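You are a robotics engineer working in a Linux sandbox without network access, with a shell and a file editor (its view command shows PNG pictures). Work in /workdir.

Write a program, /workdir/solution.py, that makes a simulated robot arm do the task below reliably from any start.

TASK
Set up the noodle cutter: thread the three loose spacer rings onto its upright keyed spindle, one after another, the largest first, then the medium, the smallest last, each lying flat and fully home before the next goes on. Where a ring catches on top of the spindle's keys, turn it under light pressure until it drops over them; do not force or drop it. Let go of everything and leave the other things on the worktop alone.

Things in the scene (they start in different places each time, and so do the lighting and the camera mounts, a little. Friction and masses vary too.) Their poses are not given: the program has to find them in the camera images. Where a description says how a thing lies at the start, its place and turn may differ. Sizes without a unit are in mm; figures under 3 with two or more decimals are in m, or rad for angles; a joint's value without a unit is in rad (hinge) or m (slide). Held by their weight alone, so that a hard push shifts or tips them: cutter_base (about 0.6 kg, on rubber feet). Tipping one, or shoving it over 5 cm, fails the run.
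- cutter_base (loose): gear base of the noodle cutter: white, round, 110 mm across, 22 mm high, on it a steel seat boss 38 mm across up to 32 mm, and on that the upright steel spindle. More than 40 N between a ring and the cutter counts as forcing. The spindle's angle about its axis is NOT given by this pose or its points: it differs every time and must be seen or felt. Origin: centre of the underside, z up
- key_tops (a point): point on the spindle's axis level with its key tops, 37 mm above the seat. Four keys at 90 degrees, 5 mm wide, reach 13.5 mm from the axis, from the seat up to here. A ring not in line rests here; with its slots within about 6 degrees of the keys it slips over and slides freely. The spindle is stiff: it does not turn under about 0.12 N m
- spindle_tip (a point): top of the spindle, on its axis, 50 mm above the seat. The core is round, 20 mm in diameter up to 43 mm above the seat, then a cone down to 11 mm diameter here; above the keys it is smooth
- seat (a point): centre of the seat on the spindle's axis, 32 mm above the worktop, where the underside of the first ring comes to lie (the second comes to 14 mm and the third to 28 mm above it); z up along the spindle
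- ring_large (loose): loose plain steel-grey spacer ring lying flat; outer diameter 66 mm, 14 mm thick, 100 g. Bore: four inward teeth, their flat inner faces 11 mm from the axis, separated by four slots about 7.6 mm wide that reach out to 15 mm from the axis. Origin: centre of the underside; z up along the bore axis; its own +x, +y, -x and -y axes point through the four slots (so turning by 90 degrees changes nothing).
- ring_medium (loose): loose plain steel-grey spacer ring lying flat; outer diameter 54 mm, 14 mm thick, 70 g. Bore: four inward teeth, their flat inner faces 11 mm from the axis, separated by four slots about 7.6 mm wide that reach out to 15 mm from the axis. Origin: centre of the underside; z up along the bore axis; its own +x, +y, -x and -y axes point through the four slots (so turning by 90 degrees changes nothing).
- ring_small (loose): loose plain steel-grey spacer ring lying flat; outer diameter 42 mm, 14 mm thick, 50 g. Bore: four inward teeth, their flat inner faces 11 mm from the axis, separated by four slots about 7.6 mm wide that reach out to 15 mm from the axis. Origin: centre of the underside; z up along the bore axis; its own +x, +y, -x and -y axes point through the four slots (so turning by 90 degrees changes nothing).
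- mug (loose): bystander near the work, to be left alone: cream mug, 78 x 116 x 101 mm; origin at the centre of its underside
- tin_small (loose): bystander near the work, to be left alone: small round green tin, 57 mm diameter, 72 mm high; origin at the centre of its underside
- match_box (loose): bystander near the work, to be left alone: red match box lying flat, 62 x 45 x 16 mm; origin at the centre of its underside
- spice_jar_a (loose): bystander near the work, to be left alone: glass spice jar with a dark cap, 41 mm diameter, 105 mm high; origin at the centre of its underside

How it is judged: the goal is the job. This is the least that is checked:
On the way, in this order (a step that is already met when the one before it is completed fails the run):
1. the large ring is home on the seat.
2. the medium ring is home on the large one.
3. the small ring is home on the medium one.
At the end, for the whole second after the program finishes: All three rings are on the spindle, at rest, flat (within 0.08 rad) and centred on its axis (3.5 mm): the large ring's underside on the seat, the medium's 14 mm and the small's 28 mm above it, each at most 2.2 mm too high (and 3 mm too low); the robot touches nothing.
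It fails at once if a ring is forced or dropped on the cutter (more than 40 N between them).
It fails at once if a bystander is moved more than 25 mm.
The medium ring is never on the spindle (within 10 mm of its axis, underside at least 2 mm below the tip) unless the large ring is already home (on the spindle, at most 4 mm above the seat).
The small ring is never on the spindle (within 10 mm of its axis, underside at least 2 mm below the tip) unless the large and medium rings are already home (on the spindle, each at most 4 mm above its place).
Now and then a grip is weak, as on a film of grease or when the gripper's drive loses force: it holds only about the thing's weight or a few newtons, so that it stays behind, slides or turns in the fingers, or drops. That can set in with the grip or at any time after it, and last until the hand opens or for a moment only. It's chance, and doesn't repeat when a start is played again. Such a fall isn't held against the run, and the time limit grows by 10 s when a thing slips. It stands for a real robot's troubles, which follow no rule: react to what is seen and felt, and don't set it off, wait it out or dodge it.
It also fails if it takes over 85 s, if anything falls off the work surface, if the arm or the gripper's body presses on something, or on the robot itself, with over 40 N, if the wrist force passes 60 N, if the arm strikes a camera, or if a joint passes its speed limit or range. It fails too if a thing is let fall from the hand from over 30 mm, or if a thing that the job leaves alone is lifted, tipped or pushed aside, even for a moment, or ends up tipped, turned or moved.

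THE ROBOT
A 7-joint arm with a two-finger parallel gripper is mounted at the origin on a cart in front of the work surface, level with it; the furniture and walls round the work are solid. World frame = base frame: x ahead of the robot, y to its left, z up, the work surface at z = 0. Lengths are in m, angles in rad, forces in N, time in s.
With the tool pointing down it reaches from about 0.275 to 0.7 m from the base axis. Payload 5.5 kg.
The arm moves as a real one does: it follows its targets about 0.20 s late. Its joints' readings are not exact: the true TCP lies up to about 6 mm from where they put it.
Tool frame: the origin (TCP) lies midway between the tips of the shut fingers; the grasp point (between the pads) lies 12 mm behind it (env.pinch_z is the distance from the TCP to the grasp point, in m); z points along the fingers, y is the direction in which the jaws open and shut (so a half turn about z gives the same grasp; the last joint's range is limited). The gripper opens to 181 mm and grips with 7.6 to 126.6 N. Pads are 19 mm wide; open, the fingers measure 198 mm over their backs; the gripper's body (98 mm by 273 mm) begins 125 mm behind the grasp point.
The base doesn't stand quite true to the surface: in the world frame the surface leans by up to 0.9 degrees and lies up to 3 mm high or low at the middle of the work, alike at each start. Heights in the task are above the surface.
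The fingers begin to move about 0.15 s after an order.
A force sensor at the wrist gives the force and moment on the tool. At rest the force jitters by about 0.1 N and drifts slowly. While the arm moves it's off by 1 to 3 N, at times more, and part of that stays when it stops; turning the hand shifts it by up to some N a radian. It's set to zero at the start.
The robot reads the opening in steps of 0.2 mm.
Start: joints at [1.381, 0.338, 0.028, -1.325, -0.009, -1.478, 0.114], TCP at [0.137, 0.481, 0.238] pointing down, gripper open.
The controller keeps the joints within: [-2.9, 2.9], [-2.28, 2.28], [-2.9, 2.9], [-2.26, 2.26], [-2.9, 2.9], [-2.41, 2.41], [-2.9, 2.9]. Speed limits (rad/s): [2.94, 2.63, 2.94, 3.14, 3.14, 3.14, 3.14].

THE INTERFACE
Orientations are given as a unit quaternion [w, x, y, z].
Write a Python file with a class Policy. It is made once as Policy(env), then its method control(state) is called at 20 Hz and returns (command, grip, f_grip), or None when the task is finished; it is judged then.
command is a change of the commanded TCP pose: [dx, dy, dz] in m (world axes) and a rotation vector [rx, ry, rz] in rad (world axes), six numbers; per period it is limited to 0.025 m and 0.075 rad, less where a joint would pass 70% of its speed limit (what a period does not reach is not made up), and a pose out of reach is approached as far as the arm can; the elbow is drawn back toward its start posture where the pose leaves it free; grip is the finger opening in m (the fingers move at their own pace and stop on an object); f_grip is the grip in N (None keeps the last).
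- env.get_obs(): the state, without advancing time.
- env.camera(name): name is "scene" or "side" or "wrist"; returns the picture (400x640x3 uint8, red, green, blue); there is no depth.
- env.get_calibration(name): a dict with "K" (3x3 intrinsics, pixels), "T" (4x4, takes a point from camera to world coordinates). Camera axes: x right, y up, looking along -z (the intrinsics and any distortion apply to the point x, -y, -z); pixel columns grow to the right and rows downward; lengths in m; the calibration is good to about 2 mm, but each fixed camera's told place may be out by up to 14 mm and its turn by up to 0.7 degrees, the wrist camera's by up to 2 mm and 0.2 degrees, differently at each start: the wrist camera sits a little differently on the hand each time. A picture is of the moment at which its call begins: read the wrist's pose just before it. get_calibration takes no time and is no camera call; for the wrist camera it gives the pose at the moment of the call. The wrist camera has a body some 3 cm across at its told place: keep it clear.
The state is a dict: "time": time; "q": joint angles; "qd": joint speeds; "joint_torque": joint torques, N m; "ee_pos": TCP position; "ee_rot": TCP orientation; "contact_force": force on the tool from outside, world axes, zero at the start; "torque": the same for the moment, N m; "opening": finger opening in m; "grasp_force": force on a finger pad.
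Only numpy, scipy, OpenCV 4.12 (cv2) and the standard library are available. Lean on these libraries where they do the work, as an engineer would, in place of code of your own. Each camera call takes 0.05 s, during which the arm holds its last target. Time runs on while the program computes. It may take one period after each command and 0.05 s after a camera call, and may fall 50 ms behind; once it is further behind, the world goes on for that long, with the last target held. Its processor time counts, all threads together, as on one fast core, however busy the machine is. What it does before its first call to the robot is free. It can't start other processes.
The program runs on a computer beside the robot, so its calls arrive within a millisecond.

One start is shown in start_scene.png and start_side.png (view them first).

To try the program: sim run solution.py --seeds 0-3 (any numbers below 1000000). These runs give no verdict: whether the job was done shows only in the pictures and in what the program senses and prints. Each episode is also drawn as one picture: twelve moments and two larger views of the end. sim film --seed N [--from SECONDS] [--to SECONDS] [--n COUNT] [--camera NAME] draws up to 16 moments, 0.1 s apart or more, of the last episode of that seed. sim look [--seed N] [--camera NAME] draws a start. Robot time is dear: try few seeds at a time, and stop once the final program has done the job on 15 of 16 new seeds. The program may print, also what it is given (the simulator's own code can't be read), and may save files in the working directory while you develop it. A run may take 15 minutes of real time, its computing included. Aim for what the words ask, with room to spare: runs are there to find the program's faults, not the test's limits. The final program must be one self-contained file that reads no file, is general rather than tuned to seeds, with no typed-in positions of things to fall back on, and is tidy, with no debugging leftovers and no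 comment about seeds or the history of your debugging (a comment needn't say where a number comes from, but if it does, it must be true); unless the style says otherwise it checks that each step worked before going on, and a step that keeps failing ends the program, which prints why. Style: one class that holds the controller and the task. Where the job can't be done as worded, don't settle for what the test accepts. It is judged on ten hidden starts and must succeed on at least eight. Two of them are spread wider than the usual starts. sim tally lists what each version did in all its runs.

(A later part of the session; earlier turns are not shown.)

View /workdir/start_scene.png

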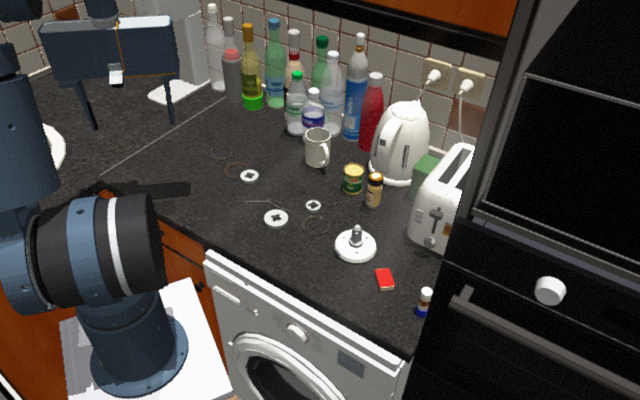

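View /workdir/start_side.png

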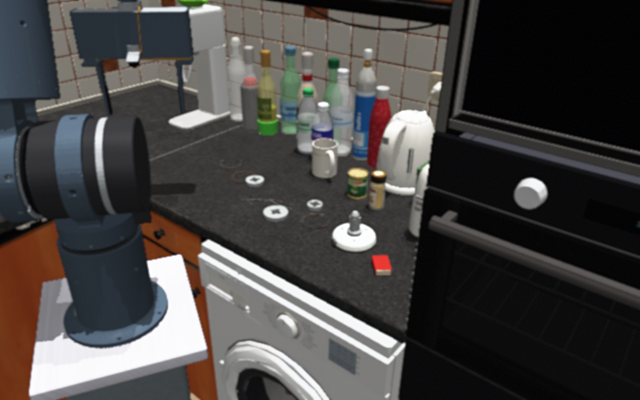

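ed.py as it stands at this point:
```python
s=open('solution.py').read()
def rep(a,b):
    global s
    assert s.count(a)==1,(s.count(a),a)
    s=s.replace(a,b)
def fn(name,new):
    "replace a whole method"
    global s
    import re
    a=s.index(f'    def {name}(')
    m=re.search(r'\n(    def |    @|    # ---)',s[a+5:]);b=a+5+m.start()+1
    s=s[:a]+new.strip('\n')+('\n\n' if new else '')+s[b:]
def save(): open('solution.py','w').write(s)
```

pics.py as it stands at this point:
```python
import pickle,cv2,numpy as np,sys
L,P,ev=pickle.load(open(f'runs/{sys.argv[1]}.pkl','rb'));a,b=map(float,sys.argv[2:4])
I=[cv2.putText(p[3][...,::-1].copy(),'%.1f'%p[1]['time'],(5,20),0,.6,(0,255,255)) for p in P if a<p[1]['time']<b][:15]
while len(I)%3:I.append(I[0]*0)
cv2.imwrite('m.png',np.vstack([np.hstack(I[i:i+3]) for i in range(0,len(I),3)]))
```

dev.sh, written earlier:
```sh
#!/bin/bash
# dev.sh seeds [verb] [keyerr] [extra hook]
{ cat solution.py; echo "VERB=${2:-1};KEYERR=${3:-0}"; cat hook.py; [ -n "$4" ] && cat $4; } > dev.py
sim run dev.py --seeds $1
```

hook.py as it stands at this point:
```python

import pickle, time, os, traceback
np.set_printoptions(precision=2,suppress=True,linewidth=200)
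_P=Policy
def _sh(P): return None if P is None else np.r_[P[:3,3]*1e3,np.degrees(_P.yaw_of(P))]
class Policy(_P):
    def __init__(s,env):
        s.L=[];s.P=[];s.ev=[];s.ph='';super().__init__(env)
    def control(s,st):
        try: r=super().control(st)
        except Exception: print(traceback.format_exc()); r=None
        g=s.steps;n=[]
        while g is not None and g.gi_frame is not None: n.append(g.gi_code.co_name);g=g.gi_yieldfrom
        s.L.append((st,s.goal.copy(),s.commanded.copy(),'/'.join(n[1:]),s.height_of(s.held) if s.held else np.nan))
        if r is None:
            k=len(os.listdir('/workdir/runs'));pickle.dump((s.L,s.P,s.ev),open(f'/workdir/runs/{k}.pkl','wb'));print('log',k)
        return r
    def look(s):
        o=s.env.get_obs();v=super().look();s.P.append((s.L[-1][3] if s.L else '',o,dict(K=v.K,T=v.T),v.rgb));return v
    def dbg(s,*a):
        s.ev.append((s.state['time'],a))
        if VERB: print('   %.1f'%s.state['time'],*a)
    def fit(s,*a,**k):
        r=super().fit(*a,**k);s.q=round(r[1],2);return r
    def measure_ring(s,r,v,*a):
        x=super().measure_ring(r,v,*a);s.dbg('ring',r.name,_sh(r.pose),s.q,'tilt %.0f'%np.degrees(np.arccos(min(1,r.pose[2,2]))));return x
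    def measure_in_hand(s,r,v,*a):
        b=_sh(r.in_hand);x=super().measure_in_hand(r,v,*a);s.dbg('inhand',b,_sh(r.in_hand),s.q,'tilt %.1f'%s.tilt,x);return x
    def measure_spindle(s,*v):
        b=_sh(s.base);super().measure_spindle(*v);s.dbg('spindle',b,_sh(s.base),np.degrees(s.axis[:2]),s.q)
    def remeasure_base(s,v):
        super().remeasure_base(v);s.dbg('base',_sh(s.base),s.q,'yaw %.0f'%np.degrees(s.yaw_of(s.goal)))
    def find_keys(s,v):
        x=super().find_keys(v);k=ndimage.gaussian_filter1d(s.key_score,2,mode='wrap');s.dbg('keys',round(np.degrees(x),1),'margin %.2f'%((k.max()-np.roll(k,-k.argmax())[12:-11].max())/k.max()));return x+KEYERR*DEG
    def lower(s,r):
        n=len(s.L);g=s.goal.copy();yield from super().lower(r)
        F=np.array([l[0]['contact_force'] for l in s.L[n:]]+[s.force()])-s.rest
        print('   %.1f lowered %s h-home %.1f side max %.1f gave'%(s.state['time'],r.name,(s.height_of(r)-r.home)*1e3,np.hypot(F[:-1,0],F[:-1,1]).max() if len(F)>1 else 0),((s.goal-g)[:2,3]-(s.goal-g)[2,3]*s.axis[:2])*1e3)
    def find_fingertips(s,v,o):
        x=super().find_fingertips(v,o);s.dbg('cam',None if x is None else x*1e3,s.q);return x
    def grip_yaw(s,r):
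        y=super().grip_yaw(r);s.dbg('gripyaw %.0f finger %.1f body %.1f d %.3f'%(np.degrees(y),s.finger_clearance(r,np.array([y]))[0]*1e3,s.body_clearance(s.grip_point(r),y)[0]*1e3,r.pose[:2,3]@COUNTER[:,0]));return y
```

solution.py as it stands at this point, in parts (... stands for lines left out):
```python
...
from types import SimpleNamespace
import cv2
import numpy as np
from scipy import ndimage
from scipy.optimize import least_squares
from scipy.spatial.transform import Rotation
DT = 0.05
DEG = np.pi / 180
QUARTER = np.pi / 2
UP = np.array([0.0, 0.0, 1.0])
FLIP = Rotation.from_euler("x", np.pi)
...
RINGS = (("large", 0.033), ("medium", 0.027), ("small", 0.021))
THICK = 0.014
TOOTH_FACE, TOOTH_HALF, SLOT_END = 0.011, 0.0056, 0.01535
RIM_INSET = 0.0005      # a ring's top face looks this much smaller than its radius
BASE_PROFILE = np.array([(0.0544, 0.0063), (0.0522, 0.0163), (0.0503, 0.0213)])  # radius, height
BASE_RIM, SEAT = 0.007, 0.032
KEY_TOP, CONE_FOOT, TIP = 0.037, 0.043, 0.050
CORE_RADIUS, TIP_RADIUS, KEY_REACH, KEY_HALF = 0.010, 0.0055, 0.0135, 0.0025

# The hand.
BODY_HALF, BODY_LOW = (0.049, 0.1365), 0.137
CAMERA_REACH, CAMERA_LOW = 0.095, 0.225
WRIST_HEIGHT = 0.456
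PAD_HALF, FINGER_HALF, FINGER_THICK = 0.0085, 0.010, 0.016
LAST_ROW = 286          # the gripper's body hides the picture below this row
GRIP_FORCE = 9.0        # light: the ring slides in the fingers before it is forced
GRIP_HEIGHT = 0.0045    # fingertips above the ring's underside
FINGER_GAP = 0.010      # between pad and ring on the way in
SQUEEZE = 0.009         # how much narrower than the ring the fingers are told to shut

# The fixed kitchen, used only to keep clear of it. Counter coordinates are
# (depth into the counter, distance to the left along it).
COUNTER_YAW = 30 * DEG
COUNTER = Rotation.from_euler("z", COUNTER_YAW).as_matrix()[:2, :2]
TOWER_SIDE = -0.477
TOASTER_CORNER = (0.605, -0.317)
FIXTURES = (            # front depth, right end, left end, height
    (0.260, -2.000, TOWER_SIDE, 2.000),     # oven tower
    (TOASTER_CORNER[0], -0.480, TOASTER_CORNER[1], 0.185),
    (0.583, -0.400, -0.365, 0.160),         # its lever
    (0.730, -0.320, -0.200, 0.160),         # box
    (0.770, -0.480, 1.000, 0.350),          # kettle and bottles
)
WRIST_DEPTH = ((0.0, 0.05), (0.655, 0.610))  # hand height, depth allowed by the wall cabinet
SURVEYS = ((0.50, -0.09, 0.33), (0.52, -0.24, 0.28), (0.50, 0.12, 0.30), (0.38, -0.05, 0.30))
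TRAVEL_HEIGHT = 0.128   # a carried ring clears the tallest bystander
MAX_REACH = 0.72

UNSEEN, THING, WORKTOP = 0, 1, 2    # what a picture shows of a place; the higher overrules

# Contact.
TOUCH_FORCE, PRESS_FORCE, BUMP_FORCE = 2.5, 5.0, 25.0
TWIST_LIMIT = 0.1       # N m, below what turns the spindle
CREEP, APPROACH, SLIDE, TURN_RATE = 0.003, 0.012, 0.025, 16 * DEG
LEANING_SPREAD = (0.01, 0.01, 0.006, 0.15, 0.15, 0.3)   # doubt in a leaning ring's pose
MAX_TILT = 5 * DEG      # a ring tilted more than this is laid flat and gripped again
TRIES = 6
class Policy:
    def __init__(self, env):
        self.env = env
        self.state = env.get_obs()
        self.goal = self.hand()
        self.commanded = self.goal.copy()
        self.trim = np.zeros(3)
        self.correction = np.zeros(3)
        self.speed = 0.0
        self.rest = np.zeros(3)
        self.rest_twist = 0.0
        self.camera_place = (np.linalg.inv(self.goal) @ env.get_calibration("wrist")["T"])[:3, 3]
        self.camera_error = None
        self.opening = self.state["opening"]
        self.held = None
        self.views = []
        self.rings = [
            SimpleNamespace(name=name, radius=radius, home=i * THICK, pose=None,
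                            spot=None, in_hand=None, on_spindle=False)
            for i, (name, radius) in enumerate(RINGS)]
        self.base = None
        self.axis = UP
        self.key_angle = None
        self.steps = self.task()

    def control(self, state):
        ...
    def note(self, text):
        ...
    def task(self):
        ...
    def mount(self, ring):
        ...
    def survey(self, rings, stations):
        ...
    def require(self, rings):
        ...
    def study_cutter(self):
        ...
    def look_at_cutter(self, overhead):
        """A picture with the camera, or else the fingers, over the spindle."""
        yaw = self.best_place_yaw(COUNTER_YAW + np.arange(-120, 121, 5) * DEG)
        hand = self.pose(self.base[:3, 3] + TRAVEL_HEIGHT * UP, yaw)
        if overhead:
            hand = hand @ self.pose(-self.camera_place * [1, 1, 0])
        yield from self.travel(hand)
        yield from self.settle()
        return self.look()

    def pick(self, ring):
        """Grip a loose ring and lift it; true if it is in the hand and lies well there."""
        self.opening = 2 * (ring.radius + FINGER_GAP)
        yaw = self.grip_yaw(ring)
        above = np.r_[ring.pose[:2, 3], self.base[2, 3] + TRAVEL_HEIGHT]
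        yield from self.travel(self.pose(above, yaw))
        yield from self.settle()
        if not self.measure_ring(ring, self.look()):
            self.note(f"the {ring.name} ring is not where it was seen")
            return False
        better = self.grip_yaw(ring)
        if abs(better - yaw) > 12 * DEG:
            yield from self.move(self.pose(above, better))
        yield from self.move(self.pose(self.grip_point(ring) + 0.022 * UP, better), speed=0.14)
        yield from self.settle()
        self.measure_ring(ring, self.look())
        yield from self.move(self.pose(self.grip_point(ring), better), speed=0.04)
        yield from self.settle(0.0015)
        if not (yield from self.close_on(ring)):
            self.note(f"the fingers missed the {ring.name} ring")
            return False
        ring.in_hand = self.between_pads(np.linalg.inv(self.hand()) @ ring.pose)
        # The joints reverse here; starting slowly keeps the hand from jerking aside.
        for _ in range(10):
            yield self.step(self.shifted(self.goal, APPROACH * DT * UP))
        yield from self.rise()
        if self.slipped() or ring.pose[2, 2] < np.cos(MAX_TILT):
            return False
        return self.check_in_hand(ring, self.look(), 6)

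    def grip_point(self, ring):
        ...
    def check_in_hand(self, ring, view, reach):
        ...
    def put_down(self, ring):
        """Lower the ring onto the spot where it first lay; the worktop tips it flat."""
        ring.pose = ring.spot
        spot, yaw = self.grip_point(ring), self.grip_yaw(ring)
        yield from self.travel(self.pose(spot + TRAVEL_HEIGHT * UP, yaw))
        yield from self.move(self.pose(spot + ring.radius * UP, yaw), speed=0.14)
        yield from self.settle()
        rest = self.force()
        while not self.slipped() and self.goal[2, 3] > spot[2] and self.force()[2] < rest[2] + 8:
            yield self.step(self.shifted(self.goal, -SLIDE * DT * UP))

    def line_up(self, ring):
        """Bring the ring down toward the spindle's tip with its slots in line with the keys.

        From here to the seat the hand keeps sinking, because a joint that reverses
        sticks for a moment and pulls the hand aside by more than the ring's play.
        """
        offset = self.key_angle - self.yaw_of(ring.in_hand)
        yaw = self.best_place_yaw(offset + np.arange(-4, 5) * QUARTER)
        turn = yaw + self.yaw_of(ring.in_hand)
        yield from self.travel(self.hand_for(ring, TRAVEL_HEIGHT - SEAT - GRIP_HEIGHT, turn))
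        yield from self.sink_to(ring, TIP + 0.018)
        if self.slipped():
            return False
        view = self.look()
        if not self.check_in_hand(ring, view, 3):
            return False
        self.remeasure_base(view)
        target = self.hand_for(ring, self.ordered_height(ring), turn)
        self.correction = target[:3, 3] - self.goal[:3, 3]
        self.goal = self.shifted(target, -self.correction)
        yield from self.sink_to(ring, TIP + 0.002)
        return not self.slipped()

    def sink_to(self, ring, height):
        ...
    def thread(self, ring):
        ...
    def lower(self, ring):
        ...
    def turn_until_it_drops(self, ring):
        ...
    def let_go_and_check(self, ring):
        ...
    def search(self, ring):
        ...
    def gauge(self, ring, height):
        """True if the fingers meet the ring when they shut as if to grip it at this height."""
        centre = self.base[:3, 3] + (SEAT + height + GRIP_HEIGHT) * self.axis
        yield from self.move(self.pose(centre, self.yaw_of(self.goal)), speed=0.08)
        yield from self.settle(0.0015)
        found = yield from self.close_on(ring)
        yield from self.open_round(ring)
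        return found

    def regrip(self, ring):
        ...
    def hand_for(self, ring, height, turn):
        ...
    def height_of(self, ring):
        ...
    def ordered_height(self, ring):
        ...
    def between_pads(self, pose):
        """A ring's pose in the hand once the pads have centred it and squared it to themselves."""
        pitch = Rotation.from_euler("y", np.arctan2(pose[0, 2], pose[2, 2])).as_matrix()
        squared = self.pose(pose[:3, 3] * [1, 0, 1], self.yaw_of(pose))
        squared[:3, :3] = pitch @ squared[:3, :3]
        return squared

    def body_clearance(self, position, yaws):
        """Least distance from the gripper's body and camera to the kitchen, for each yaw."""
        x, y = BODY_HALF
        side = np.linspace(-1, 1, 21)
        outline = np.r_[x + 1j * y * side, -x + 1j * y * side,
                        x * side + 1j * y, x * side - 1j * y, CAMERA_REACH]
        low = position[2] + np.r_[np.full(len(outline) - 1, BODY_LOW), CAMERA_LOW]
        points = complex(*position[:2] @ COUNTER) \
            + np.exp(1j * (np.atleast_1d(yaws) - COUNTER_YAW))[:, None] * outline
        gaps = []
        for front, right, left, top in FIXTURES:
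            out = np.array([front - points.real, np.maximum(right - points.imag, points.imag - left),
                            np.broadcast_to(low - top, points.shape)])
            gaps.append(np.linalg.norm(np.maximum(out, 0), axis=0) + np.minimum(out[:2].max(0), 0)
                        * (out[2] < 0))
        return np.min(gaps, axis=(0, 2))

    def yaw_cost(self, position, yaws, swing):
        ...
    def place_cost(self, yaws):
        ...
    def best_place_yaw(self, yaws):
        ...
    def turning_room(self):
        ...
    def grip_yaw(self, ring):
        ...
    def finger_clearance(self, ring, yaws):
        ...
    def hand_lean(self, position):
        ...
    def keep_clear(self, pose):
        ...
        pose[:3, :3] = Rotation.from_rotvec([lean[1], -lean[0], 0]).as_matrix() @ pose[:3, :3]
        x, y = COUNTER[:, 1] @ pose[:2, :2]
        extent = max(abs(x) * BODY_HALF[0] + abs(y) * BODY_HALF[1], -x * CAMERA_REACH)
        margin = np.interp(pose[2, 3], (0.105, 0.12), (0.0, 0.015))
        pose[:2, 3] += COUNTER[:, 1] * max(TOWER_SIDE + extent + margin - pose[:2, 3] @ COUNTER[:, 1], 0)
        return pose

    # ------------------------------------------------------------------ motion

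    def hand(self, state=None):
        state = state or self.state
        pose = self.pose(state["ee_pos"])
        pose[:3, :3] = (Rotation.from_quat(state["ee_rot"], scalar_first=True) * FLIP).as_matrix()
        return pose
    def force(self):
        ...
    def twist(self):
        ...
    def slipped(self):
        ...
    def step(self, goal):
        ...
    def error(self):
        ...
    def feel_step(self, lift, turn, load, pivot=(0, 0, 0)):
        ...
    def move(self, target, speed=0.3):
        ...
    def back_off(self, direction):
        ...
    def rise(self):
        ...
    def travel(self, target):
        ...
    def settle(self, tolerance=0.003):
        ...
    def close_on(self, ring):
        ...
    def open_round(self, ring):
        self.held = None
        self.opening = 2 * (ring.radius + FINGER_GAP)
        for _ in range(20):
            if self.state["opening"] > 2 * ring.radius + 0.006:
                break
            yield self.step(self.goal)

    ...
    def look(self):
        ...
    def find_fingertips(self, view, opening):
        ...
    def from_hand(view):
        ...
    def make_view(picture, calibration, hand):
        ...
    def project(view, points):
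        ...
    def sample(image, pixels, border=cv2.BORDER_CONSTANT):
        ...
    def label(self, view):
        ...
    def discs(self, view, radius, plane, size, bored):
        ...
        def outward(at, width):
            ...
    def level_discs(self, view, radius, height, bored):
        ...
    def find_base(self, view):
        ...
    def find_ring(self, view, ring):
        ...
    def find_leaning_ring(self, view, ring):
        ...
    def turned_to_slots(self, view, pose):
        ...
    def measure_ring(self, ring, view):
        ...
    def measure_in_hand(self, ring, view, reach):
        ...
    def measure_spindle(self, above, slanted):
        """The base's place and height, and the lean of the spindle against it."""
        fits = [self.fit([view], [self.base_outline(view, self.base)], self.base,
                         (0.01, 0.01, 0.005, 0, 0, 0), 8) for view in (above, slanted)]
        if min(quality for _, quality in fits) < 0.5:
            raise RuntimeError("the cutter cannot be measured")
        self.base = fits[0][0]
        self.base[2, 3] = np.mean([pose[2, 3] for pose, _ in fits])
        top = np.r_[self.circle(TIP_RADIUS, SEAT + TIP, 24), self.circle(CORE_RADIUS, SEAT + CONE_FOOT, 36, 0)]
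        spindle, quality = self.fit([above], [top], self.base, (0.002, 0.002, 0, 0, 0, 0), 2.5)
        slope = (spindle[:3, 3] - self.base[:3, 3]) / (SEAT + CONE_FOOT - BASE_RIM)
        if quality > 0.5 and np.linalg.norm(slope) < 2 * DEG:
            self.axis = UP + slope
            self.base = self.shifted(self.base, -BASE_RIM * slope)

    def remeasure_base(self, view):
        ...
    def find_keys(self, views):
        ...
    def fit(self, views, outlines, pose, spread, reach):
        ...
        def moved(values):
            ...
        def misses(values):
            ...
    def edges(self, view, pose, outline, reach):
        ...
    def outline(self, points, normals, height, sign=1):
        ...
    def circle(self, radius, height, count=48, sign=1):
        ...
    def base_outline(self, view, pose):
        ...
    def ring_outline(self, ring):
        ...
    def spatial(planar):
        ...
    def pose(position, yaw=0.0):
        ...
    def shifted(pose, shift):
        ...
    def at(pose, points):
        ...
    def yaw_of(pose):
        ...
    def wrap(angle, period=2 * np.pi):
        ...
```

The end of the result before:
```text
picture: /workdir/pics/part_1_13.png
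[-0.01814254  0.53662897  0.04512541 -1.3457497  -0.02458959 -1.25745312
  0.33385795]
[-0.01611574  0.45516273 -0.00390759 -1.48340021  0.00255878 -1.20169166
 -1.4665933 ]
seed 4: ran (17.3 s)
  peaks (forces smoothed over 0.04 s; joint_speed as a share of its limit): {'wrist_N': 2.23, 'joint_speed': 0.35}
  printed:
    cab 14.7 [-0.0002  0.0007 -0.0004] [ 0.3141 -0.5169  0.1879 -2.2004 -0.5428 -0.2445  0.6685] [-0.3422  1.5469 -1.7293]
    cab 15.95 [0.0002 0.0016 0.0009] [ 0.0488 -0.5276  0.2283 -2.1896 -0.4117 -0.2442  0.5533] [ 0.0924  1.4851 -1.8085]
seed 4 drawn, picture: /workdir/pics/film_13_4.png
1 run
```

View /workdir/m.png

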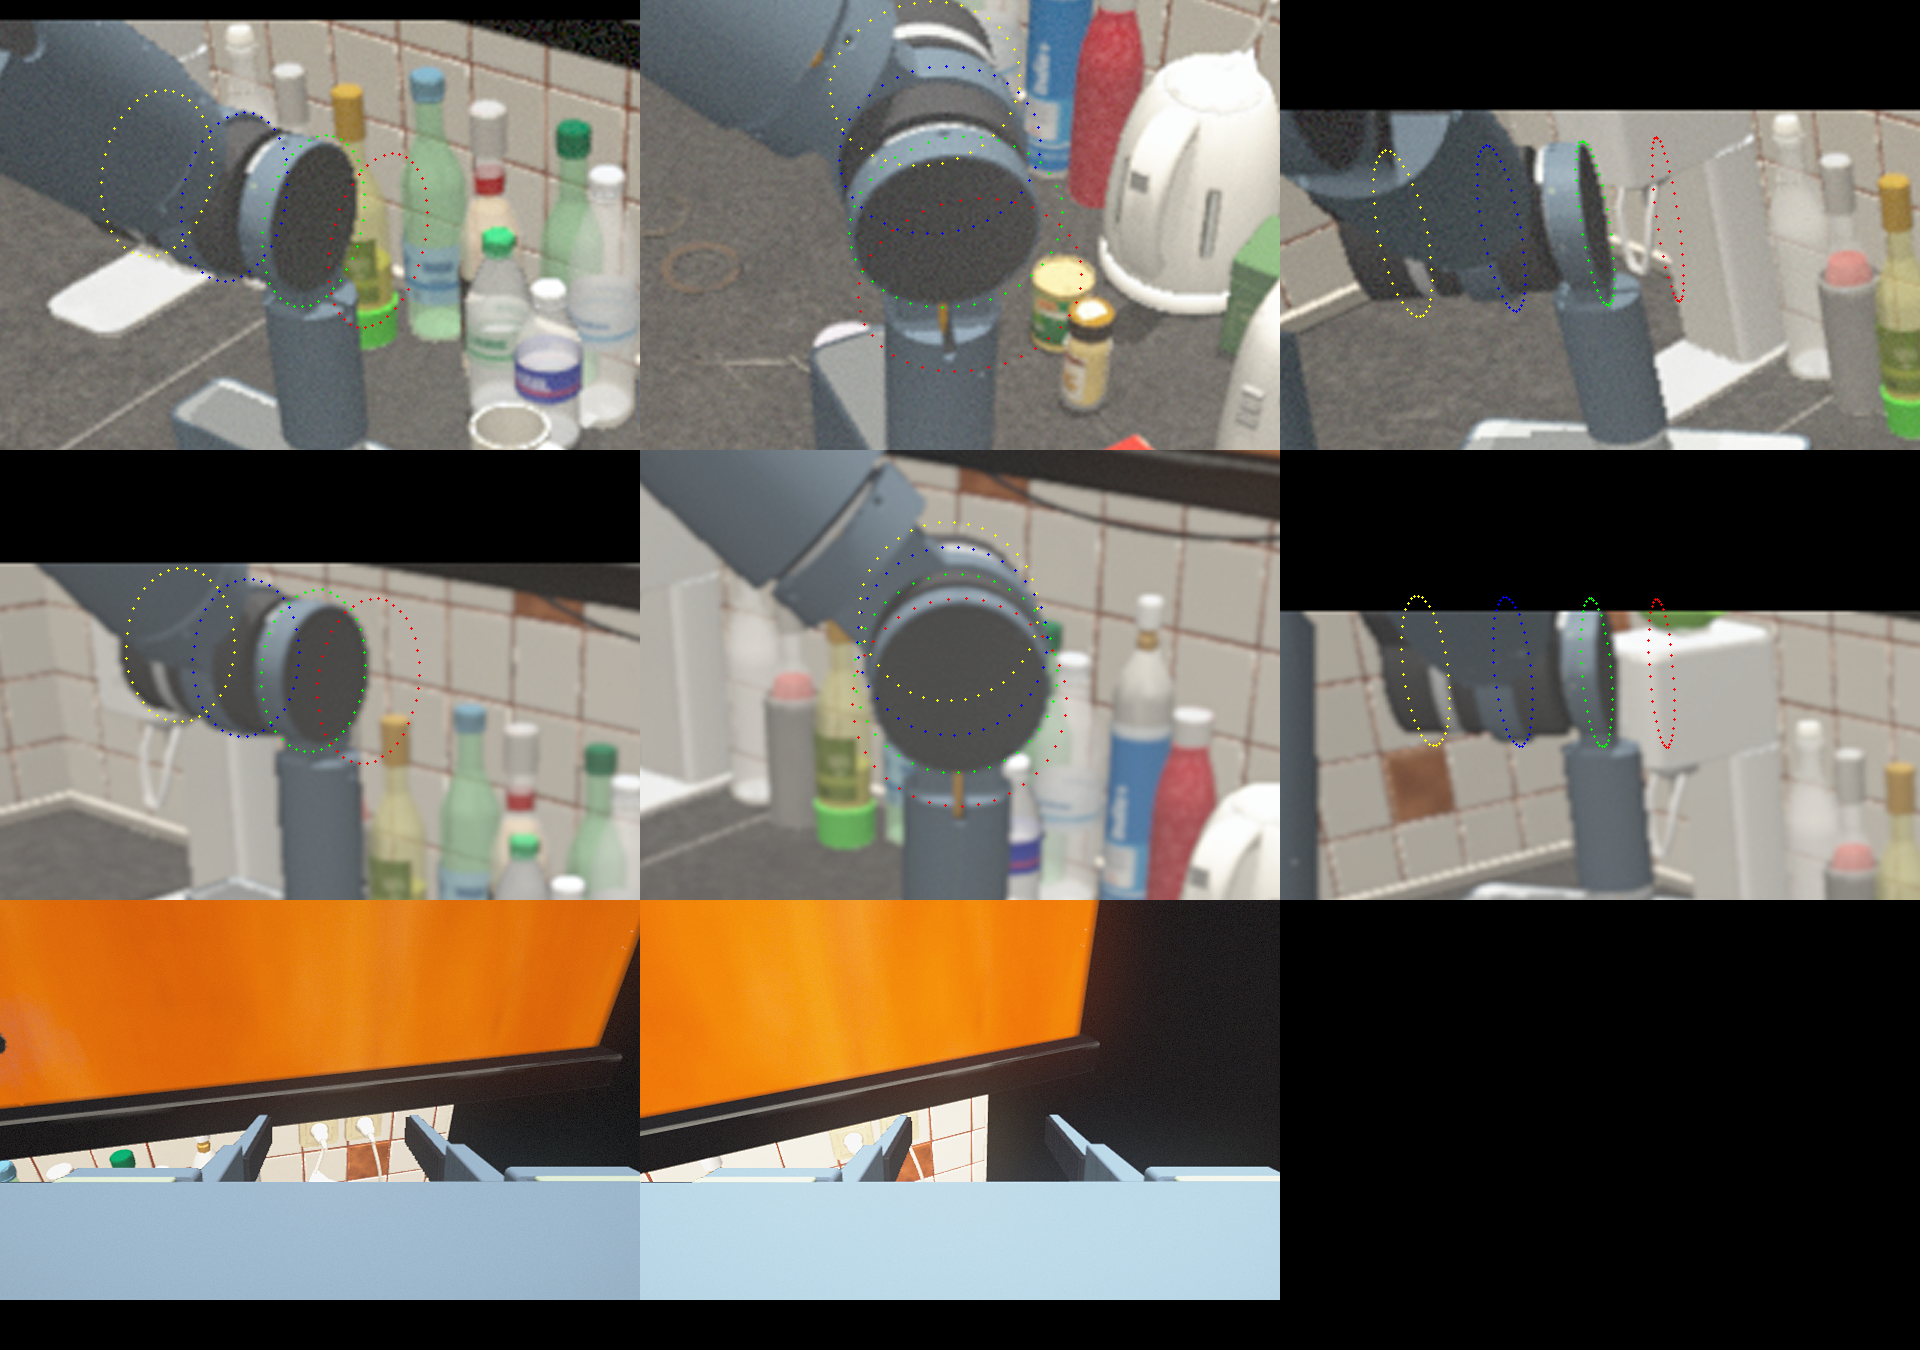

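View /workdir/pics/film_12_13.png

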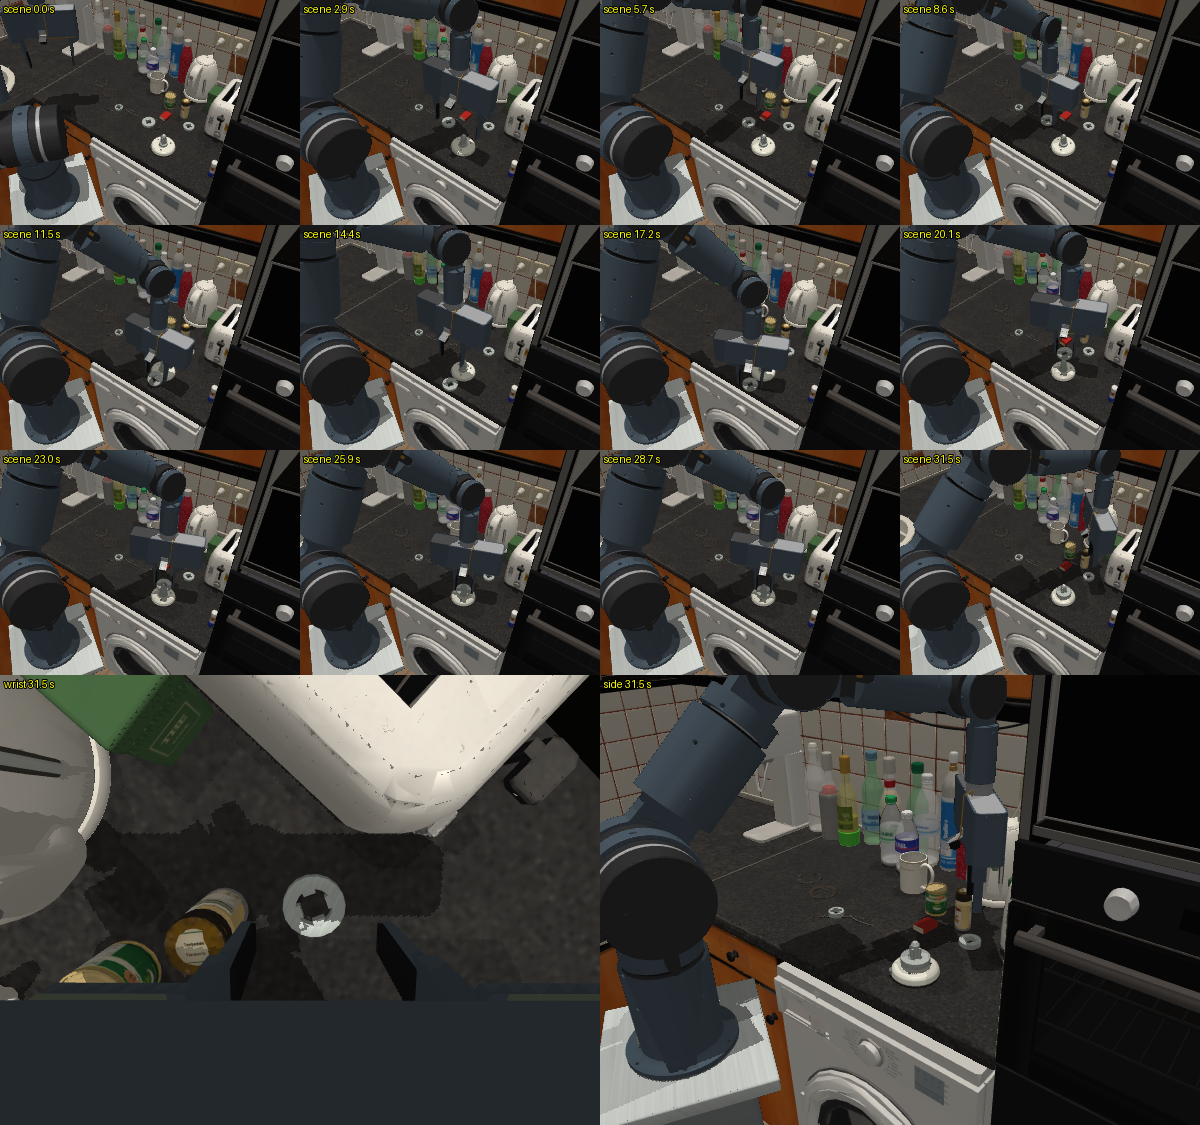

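```bash
cd /workdir; cat >> geo.py <<'E'
L,P=pickle.load(open('d/p1.pkl','rb'));C=[p[2] for p in P[6:]]
def ps(c,u,v,s=-.477):
    o,d=ray(c,u,v);return o+d*(s-o@e)/(d@e)
print()
for nme,a,b in(('lip',(622,157),(459,143)),('door',(598,146),(439,134)),('low',(614,188),(452,175))):
    sh(nme,ps(C[0],*a));sh(nme,ps(C[1],*b))
import cv2
cv2.imwrite('m.png',np.hstack([cv2.resize(((p[3][110:230,x:x+140,::-1]/255)**.5*255).astype('u1'),None,fx=5,fy=5,interpolation=cv2.INTER_CUBIC) for p,x in zip(P[6:],(500,340))]))
E
python3 geo.py | tail -6; cat > o8.py <<'E'
import pickle,numpy as np,glob
for f in sorted(glob.glob('runs/*.pkl')):
    L=pickle.load(open(f,'rb'))[0];D=[]
    for l in L:
        s=l[0];p=s['ee_pos']
        if p[0]*.866+p[1]*.5>.56 and p[2]<.2:
            from solution import *
            H=Policy.hand(Policy,s);w=p+H[:3,2]*.456
            D.append(np.degrees(Policy.wrap(Policy.yaw_of(H)+s['q'][6]-np.arctan2(w[1],w[0])-np.arcsin(.052/np.hypot(*w[:2])))))
    if D:print(f,np.round([min(D),max(D)],1))
E
python3 o8.py
```

View /workdir/m.png

```text
lip [ 0.848 -0.061  0.528] d=0.704 s=-0.477
lip [ 0.853 -0.058  0.525] d=0.710 s=-0.477
door [ 0.878 -0.044  0.528] d=0.738 s=-0.477
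door [ 0.888 -0.038  0.524] d=0.750 s=-0.477
low [ 0.843 -0.064  0.49 ] d=0.698 s=-0.477
low [ 0.855 -0.057  0.478] d=0.712 s=-0.477
runs/0.pkl [0.1 1.8]
runs/1.pkl [-0.1  2.4]
runs/2.pkl [-0.7  5.6]
runs/4.pkl [0.7 2. ]
runs/5.pkl [-0.7  2.7]
runs/6.pkl [0.6 2.7]
```

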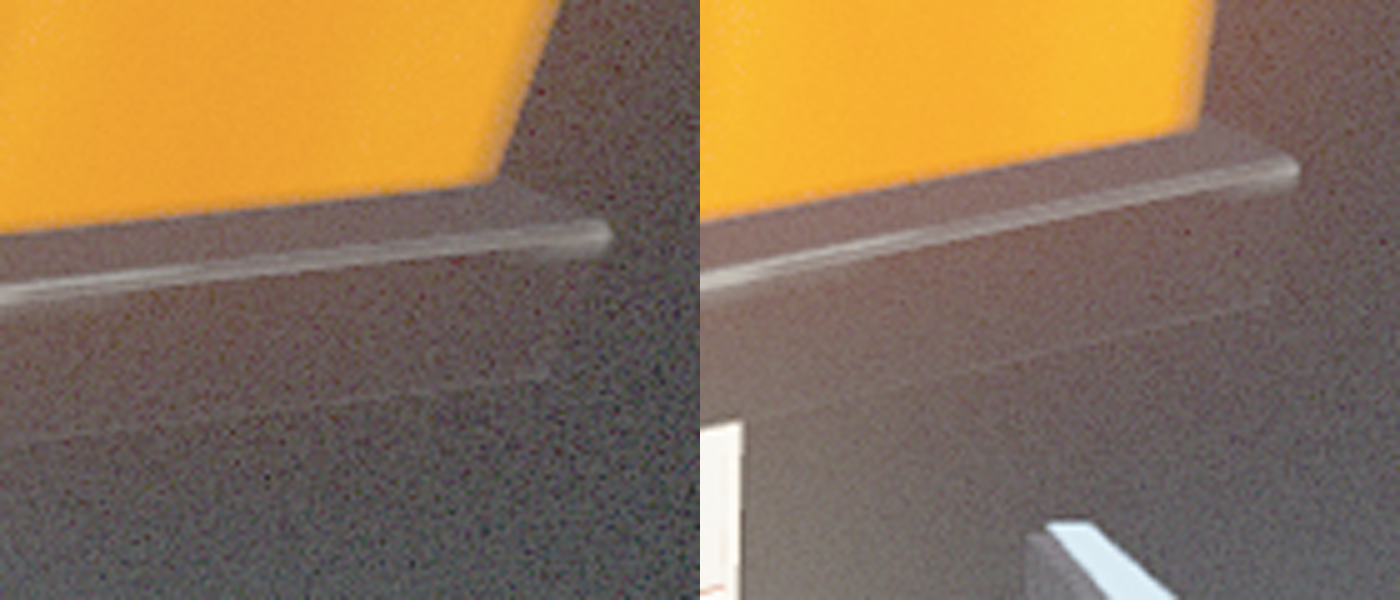

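```bash
cd /workdir; python3 - <<'E'
import ed
from ed import rep,fn
rep("""BODY_HALF, BODY_LOW = (0.049, 0.1365), 0.137
CAMERA_REACH, CAMERA_LOW = 0.095, 0.225
WRIST_HEIGHT = 0.456
PAD_HALF, FINGER_HALF, FINGER_THICK = 0.0085, 0.010, 0.016
""","""BODY_HALF, BODY_HEIGHTS = (0.049, 0.1365), (0.137, 0.24)
BODY_KNOBS = ((0.095, 0.0, 0.243), (-0.075, 0.0, 0.14))    # the camera, and a fitting on the far side
WRIST_HEIGHT, WRIST_RADIUS, WRIST_LENGTH = 0.456, 0.052, 0.15   # a drum, lying to the hand's left
ARM_OFFSET = 0.052      # the hand runs this far to the right of the arm's radial line
PAD_HALF, FINGER_HALF = 0.0085, 0.010
FINGER_SECTIONS = ((0.0, 0.009), (0.07, 0.018))     # height above the tip, thickness
""")
rep("FINGER_GAP = 0.010      # between pad and ring on the way in","PICK_GAP, RELEASE_GAP = 0.007, 0.010    # between the open pads and the ring")
rep("""        self.opening = 2 * (ring.radius + FINGER_GAP)
        yaw = self.grip_yaw(ring)
        above = np.r_[ring.pose[:2, 3], self.base[2, 3] + TRAVEL_HEIGHT]
        yield from self.travel(self.pose(above, yaw))
""","""        self.opening = 2 * (ring.radius + PICK_GAP)
        yield from self.travel(self.raised(self.plan_grip(ring)))
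""")
rep("""        better = self.grip_yaw(ring)
        if abs(better - yaw) > 12 * DEG:
            yield from self.move(self.pose(above, better))
        yield from self.move(self.pose(self.grip_point(ring) + 0.022 * UP, better), speed=0.14)
        yield from self.settle()
        self.measure_ring(ring, self.look())
        yield from self.move(self.pose(self.grip_point(ring), better), speed=0.04)
""","""        grip, point = self.plan_grip(ring), self.grip_point(ring)
        if np.abs(self.raised(grip) - self.goal).max() > 0.004:
            yield from self.move(self.raised(grip))
        yield from self.move(self.shifted(grip, 0.022 * UP), speed=0.14)
        yield from self.settle()
        self.measure_ring(ring, self.look())
        yield from self.move(self.shifted(grip, self.grip_point(ring) - point), speed=0.04)
""")
rep("self.opening = 2 * (ring.radius + FINGER_GAP)","self.opening = 2 * (ring.radius + RELEASE_GAP)")
rep("""        spot, yaw = self.grip_point(ring), self.grip_yaw(ring)
        yield from self.travel(self.pose(spot + TRAVEL_HEIGHT * UP, yaw))
        yield from self.move(self.pose(spot + ring.radius * UP, yaw), speed=0.14)
""","""        grip = self.plan_grip(ring)
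        yield from self.travel(self.raised(grip))
        yield from self.move(self.shifted(grip, ring.radius * UP), speed=0.14)
""")
rep("self.goal[2, 3] > spot[2]","self.goal[2, 3] > grip[2, 3]")
rep("WRIST_DEPTH = ((0.0, 0.05), (0.655, 0.610))  # hand height, depth allowed by the wall cabinet","WRIST_DEPTH = 0.666     # the wall cabinet's ledge, level with the wrist, less a margin")
rep("""        yaw = self.best_place_yaw(COUNTER_YAW + np.arange(-120, 121, 5) * DEG)
        hand = self.pose(self.base[:3, 3] + TRAVEL_HEIGHT * UP, yaw)
""","""        yaw = YAWS[np.argmin(self.place_cost(YAWS, 0.0))]
        hand = self.raised(self.pose(self.base[:3, 3], yaw))
""")
rep("""        offset = self.key_angle - self.yaw_of(ring.in_hand)
        yaw = self.best_place_yaw(offset + np.arange(-4, 5) * QUARTER)
        turn = yaw + self.yaw_of(ring.in_hand)
""","""        turns = self.key_angle + np.arange(-2, 2) * QUARTER
        hands = [self.hand_for(ring, 0.0, turn) for turn in turns]
        yaws = COUNTER_YAW + self.wrap(np.array([self.yaw_of(hand) for hand in hands]) - COUNTER_YAW)
        turn = turns[np.argmin(self.place_cost(yaws, -np.arcsin(hands[0][2, 0])))]
""")
rep("""        yield from self.move(self.pose(centre, self.yaw_of(self.goal)), speed=0.08)""","""        yield from self.move(self.shifted(self.goal, centre - self.goal[:3, 3]), speed=0.08)""")
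rep("# Contact.","YAWS = COUNTER_YAW + np.arange(-120, 121, 3) * DEG      # hand orientations to choose from\nPITCHES = np.arange(-12, 13, 3) * DEG\n\n# Contact.")
rep("""        self.axis = UP
""","""        self.axis = UP
        self.place_costs = None
""")
rep("""        self.views = []
        self.rings""","""        self.body = self.body_points()
        self.views = []
        self.rings""")
a=ed.s.index("    def body_clearance(");b=ed.s.index("    # ------------------------------------------------------------------ motion")
ed.s=ed.s[:a]+'''    def raised(self, pose):
        """The same pose at travel height."""
        return self.shifted(pose, (self.base[2, 3] + TRAVEL_HEIGHT - pose[2, 3]) * UP)

    @staticmethod
    def body_points():
        """Points along the edges of the gripper's body, in the hand frame."""
        x, y = BODY_HALF
        rim = [(x * side, y * along) for side in (-1, 1) for along in np.linspace(-1, 1, 25)]
        rim += [(x * along, y * side) for side in (-1, 1) for along in np.linspace(-0.75, 0.75, 7)]
        low, high = BODY_HEIGHTS
        return np.array([(*point, low) for point in rim] + list(BODY_KNOBS)
                        + [(x * i, y * j, high) for i in (-1, 1) for j in (-1, 1)])

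    @staticmethod
    def leaned(position, attitudes):
        """Hand orientations, leaned back as far as the wrist needs to miss the wall cabinet."""
        wrist = position[:2] + WRIST_HEIGHT * attitudes[:, :2, 2]
        skew = COUNTER_YAW - np.arctan2(wrist[:, 1], wrist[:, 0]) - ARM_OFFSET / np.hypot(*wrist.T)
        depth = wrist @ COUNTER[:, 0] + WRIST_RADIUS * np.cos(skew) + WRIST_LENGTH * np.sin(skew).clip(0)
        lean = (depth - WRIST_DEPTH).clip(0) / WRIST_HEIGHT
        return Rotation.from_rotvec(-lean[:, None] * np.r_[COUNTER[:, 1], 0]).as_matrix() @ attitudes

    def keep_clear(self, pose):
        """The pose, leaned away from the wall cabinet and held off the oven tower."""
        pose = pose.copy()
        pose[:3, :3] = self.leaned(pose[:3, 3], pose[None, :3, :3])[0]
        rightmost = np.min(self.at(pose, self.body)[:, :2] @ COUNTER[:, 1])
        margin = np.interp(pose[2, 3], (0.105, 0.12), (0.0, 0.015))
        pose[:2, 3] += COUNTER[:, 1] * max(TOWER_SIDE + margin - rightmost, 0)
        return pose

    def attitudes(self, position, yaws, pitches):
        """The orientations that the hand takes at a place when given these yaws and pitches."""
        angles = np.stack(np.broadcast_arrays(yaws, pitches), -1).reshape(-1, 2)
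        return self.leaned(position, Rotation.from_euler("ZY", angles).as_matrix())

    def body_clearance(self, position, attitudes):
        """Least distance from the gripper's body to the kitchen, for each orientation."""
        points = position + self.body @ attitudes.transpose(0, 2, 1)
        depth, along = np.moveaxis(points[..., :2] @ COUNTER, -1, 0)
        gaps = []
        for front, right, left, top in FIXTURES:
            outside = np.array([front - depth, np.maximum(right - along, along - left), points[..., 2] - top])
            gaps.append(np.linalg.norm(outside.clip(0), axis=0) + np.minimum(outside.max(0), 0))
        return np.min(gaps, axis=(0, 2))

    def body_cost(self, position, yaws, pitches):
        """Cost of each yaw (rows) and pitch (columns) at a place: a tight fit, an awkward wrist."""
        gap = self.body_clearance(position, self.attitudes(position, yaws[:, None], pitches))
        tight = ((0.022 - gap).clip(0).reshape(len(yaws), -1) / 0.006) ** 2
        twisted = np.abs(yaws - np.arctan2(position[1], position[0])) > 135 * DEG
        return tight + (0.3 * np.abs(yaws - COUNTER_YAW) + 100 * twisted)[:, None]

    def place_cost(self, yaws, pitches):
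        """The same at the spindle, where the hand should also have some room to turn."""
        if self.place_costs is None:
            cost = self.body_cost(self.base[:3, 3] + (SEAT + GRIP_HEIGHT) * UP, YAWS, PITCHES)
            self.place_costs = cost + 0.15 * ndimage.maximum_filter1d(cost.clip(0, 20), 7, axis=0)
        places = np.broadcast_arrays((yaws - YAWS[0]) / (YAWS[1] - YAWS[0]),
                                     (np.clip(pitches, PITCHES[0], PITCHES[-1]) - PITCHES[0]) / (PITCHES[1] - PITCHES[0]))
        return ndimage.map_coordinates(self.place_costs, places, order=1, mode="grid-constant", cval=1e3)

    def turning_room(self):
        """How far the hand can turn either way from here without nearing the kitchen."""
        position, yaw, pitch = self.goal[:3, 3], self.yaw_of(self.goal), -np.arcsin(self.goal[2, 0])
        room = []
        for way in (-1, 1):
            turns = way * np.arange(0, 87, 2) * DEG
            gap = self.body_clearance(position, self.attitudes(position, yaw + turns, pitch))
            twist = np.abs(yaw + turns - np.arctan2(position[1], position[0]))
            free = (gap >= min(0.006, gap[0])) & (twist < 150 * DEG)
            room.append(turns[max(np.argmin(np.r_[free, False]) - 1, 0)])
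        return room

    def plan_grip(self, ring):
        """Hand pose that keeps the fingers clear at the ring and the body clear at both ends."""
        position = self.grip_point(ring)
        attitudes = self.attitudes(position, YAWS[:, None], PITCHES)
        cost = self.body_cost(position, YAWS, PITCHES) + (PITCHES / (7 * DEG)) ** 2
        cost += 0.4 * np.abs(YAWS - self.yaw_of(self.goal))[:, None]
        placed = self.wrap(YAWS + self.key_angle - self.yaw_of(ring.pose), QUARTER)
        options = placed[:, None] + np.arange(-1, 3)[:, None, None] * QUARTER
        cost += np.min(self.place_cost(options, PITCHES) + 0.2 * np.abs(options - YAWS[:, None]), axis=0)
        # The pads leave the ring as it lies only if the jaws' axis is in its plane.
        roll = np.abs(attitudes[:, :, 1] @ ring.pose[:3, 2])
        cost = cost.ravel() + (roll / (1.5 * DEG)) ** 2
        cost += ((0.016 - self.finger_clearance(ring, attitudes)).clip(0) / 0.004) ** 2
        best = np.argmin(cost)
        dip = abs(attitudes[best, 2, 1]) * (ring.radius + 0.016) + abs(attitudes[best, 2, 0]) * FINGER_HALF
        grip = self.pose(position + max(dip - 0.0015, 0) * UP)
        grip[:3, :3] = attitudes[best]
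        return grip

    def finger_clearance(self, ring, attitudes):
        """Distance from the open fingers to the nearest thing that no picture sees past."""
        cell, cells = 0.002, 60
        steps = np.arange(-cells, cells + 1) * cell
        grid = self.spatial(steps[:, None] + 1j * steps) + self.grip_point(ring)
        slices = [grid + height * UP for height in (0.002, 0.035, 0.065)]
        rim = self.at(ring.pose, np.r_[self.circle(ring.radius + 0.004, 0),
                                       self.circle(ring.radius + 0.004, THICK)][:, :3])
        seen = np.full((len(slices), *grid.shape[:2]), UNSEEN, np.uint8)
        for view in self.views[:1] + self.views[1:][-3:]:
            labels = self.label(view)
            cv2.fillConvexPoly(labels, cv2.convexHull(self.project(view, rim).astype(np.int32)), WORKTOP)
            seen = np.maximum(seen, [
                cv2.remap(labels, self.project(view, points).astype(np.float32), None, cv2.INTER_NEAREST)
                for points in slices])
        blocked = seen == THING
        blocked[1:] &= ndimage.binary_dilation(blocked[0], iterations=8)    # nothing floats in the air
        gaps = []
        for (height, thickness), layers in zip(FINGER_SECTIONS, (blocked, blocked[1:])):
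            things = ndimage.binary_opening(layers.any(0))
            things[0, 0] = True
            distance = cell * (ndimage.distance_transform_edt(~things) - ndimage.distance_transform_edt(things))
            section = np.array([(x * FINGER_HALF, side * (ring.radius + PICK_GAP + y * thickness), height)
                                for x in (-1, 0, 1) for y in (0, 0.5, 1) for side in (-1, 1)])
            points = (attitudes[:, :2] @ section.T).transpose(1, 0, 2) / cell + cells
            gaps.append(ndimage.map_coordinates(distance, points, order=1, mode="nearest"))
        return np.min(gaps, axis=(0, 2))

'''+ed.s[b:]
ed.save()
h=open('hook.py').read()
h=h[:h.index("    def grip_yaw")]+'''    def plan_grip(s,r):
        t=time.process_time();g=super().plan_grip(r);t=time.process_time()-t;A=g[None,:3,:3]
        s.dbg('grip ypr',Rotation.from_matrix(A[0]).as_euler('ZYX',degrees=True).round(0),'finger %.1f body %.1f ds'%(s.finger_clearance(r,A)[0]*1e3,s.body_clearance(g[:3,3],A)[0]*1e3),(r.pose[:2,3]@COUNTER*1e3).round(),'cpu %.2f'%t);return g
'''
h=h.replace("if r is None:\n            k=len(os.listdir('/workdir/runs'));","if r is None:\n            k=len(os.listdir('/workdir/runs'));")
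h=h.replace("'yaw %.0f'%np.degrees(s.yaw_of(s.goal)))","'yaw %.0f'%np.degrees(s.yaw_of(s.goal)),'body %.0f'%(1e3*s.body_clearance(s.base[:3,3]+.0365*UP,s.goal[None,:3,:3])[0]))")
open('hook.py','w').write(h)
E
(echo "LEAN=dict(large=(.052,.022,120),small=(.056,.022,180))"; cat lean.py) > x.py; ./dev.sh 13 1 0 x.py; python3 pics.py 7 12 90
```

```text
seed 13: stopped at 85.00 s: out of time (85.0 s, 0.26 s of it while the program computed)
  peaks (forces smoothed over 0.04 s; joint_speed as a share of its limit): {'wrist_N': 18.16, 'joint_speed': 0.49}
  printed:
       1.8 cam [ 1.05 -1.07  1.24] 1.0
       4.4 spindle [480.57  33.79  -3.1    0.  ] [479.29  34.88  -3.67   0.  ] [-0.37  0.51] 0.78
       4.4 keys 38.0 margin 0.36
       4.4 grip ypr [30.  0.  0.] finger 46.7 body 115.7 ds [518. -71.] cpu 0.08
       5.5 ring large [484.48 197.73  -4.56  30.32] 0.97 tilt 0
       5.5 grip ypr [30.  0.  0.] finger 47.0 body 115.8 ds [518. -71.] cpu 0.13
       6.6 ring large [484.17 197.79  -5.12  30.67] 0.82 tilt 0
       8.9 inhand [-0.29 -0.   -4.94  0.66] [-0.54  0.13 -5.62  0.49] 0.88 tilt 0.9 True
       LEAVE large
       14.9 grip ypr [-30.   0.   0.] finger 15.9 body 182.4 ds [ 429. -119.] cpu 0.08
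       16.4 ring large [430.72 111.83  -4.18  25.49] 0.89 tilt 0
       16.4 grip ypr [-30.   0.   0.] finger 17.8 body 182.9 ds [ 429. -119.] cpu 0.10
       17.6 ring large [430.51 112.3   -5.41  25.76] 0.81 tilt 0
       19.9 inhand [-0.06 -0.   -5.15 55.76] [-0.37  0.14 -5.68 55.32] 0.89 tilt 1.4 True
       23.1 inhand [-0.37  0.14 -5.68 55.32] [-0.31  0.25 -5.53 55.1 ] 0.84 tilt 0.7 True
       23.1 base [479.4   34.84  -3.67   0.  ] 0.98 yaw 73 body 60
       29.9 lowered large h-home -1.2 side max 1.4 gave [ 0.01 -0.01]
     32.0 s  the large ring is home
       32.0 grip ypr [  0. -12.   0.] finger 10.5 body 17.0 ds [ 607. -242.] cpu 0.10
       33.9 ring medium [645.91  94.27  -7.09 -42.81] 0.97 tilt 0
       33.9 grip ypr [  0. -12.   0.] finger 11.9 body 17.2 ds [ 607. -241.] cpu 0.08
       35.0 ring medium [645.87  94.69  -5.34 -43.55] 0.99 tilt 0
       37.3 inhand [ -0.56  -0.    -4.06 -44.82] [ -0.46   0.23  -3.85 -44.4 ] 0.98 tilt 1.0 True
       39.5 inhand [ -0.46   0.23  -3.85 -44.4 ] [ -0.46   0.23  -3.85 -44.4 ] 0.79 tilt 6.6 False
     39.5 s  the medium ring sits badly in the fingers
       39.5 grip ypr [-6. -9.  0.] finger 12.4 body 16.8 ds [ 607. -242.] cpu 0.09
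       45.0 grip ypr [-6. -9.  0.] finger 12.4 body 16.4 ds [ 607. -242.] cpu 0.09
       46.8 ring medium [646.44  94.6   -6.9   39.81] 0.98 tilt 0
       46.8 grip ypr [-6. -9.  0.] finger 11.8 body 16.8 ds [ 607. -241.] cpu 0.11
       47.8 ring medium [646.51  95.02  -4.8   40.26] 0.98 tilt 0
       50.0 inhand [-0.62 -0.   -4.85 47.03] [-0.76  0.24 -5.1  46.38] 0.98 tilt 2.5 True
       52.2 inhand [-0.76  0.24 -5.1  46.38] [-0.76  0.24 -5.1  46.38] 0.78 tilt 5.6 False
     52.2 s  the medium ring sits badly in the fingers
       52.2 grip ypr [-9. -9. -0.] finger 8.4 body 19.4 ds [ 607. -242.] cpu 0.08
       57.8 grip ypr [-6. -9.  0.] finger 12.4 body 16.3 ds [ 607. -242.] cpu 0.08
       59.5 ring medium [646.11  93.96  -7.36  37.29] 0.98 tilt 0
       59.5 grip ypr [-6. -9.  0.] finger 12.4 body 16.8 ds [ 607. -242.] cpu 0.08
       60.5 ring medium [646.14  94.38  -5.21  36.71] 0.97 tilt 0
       62.8 inhand [-0.89 -0.   -4.95 43.43] [-0.9   0.23 -4.77 43.27] 0.98 tilt 2.0 True
       65.0 inhand [-0.9   0.23 -4.77 43.27] [-0.9   0.23 -4.77 43.27] 0.83 tilt 5.8 False
     65.0 s  the medium ring sits badly in the fingers
       65.0 grip ypr [-6. -9.  0.] finger 12.4 body 16.8 ds [ 607. -242.] cpu 0.08
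       70.5 grip ypr [  0. -12.   0.] finger 11.9 body 16.9 ds [ 607. -242.] cpu 0.07
       72.2 ring medium [645.95  93.99  -6.93  37.5 ] 0.99 tilt 0
       72.2 grip ypr [-9. -9. -0.] finger 10.0 body 19.6 ds [ 606. -242.] cpu 0.07
       73.4 ring medium [645.98  94.3   -5.17  36.46] 0.89 tilt 0
       75.8 inhand [-0.47 -0.   -4.74 46.08] [-0.43  0.22 -4.54 45.99] 0.98 tilt 3.0 True
       78.0 inhand [-0.43  0.22 -4.54 45.99] [-0.43  0.22 -4.54 45.99] 0.78 tilt 5.4 False
     78.0 s  the medium ring sits badly in the fingers
       78.0 grip ypr [-6. -9.  0.] finger 12.4 body 16.8 ds [ 607. -242.] cpu 0.07
       83.5 grip ypr [-9. -9. -0.] finger 10.1 body 18.7 ds [ 607. -242.] cpu 0.06
seed 13 drawn, picture: /workdir/pics/film_14_13.png
1 run
Traceback (most recent call last):
  File "/workdir/pics.py", line 2, in <module>
    L,P,ev=pickle.load(open(f'runs/{sys.argv[1]}.pkl','rb'));a,b=map(float,sys.argv[2:4])
                       ~~~~^^^^^^^^^^^^^^^^^^^^^^^^^^^^^^^^
FileNotFoundError: [Errno 2] No such file or directory: 'runs/7.pkl'
```

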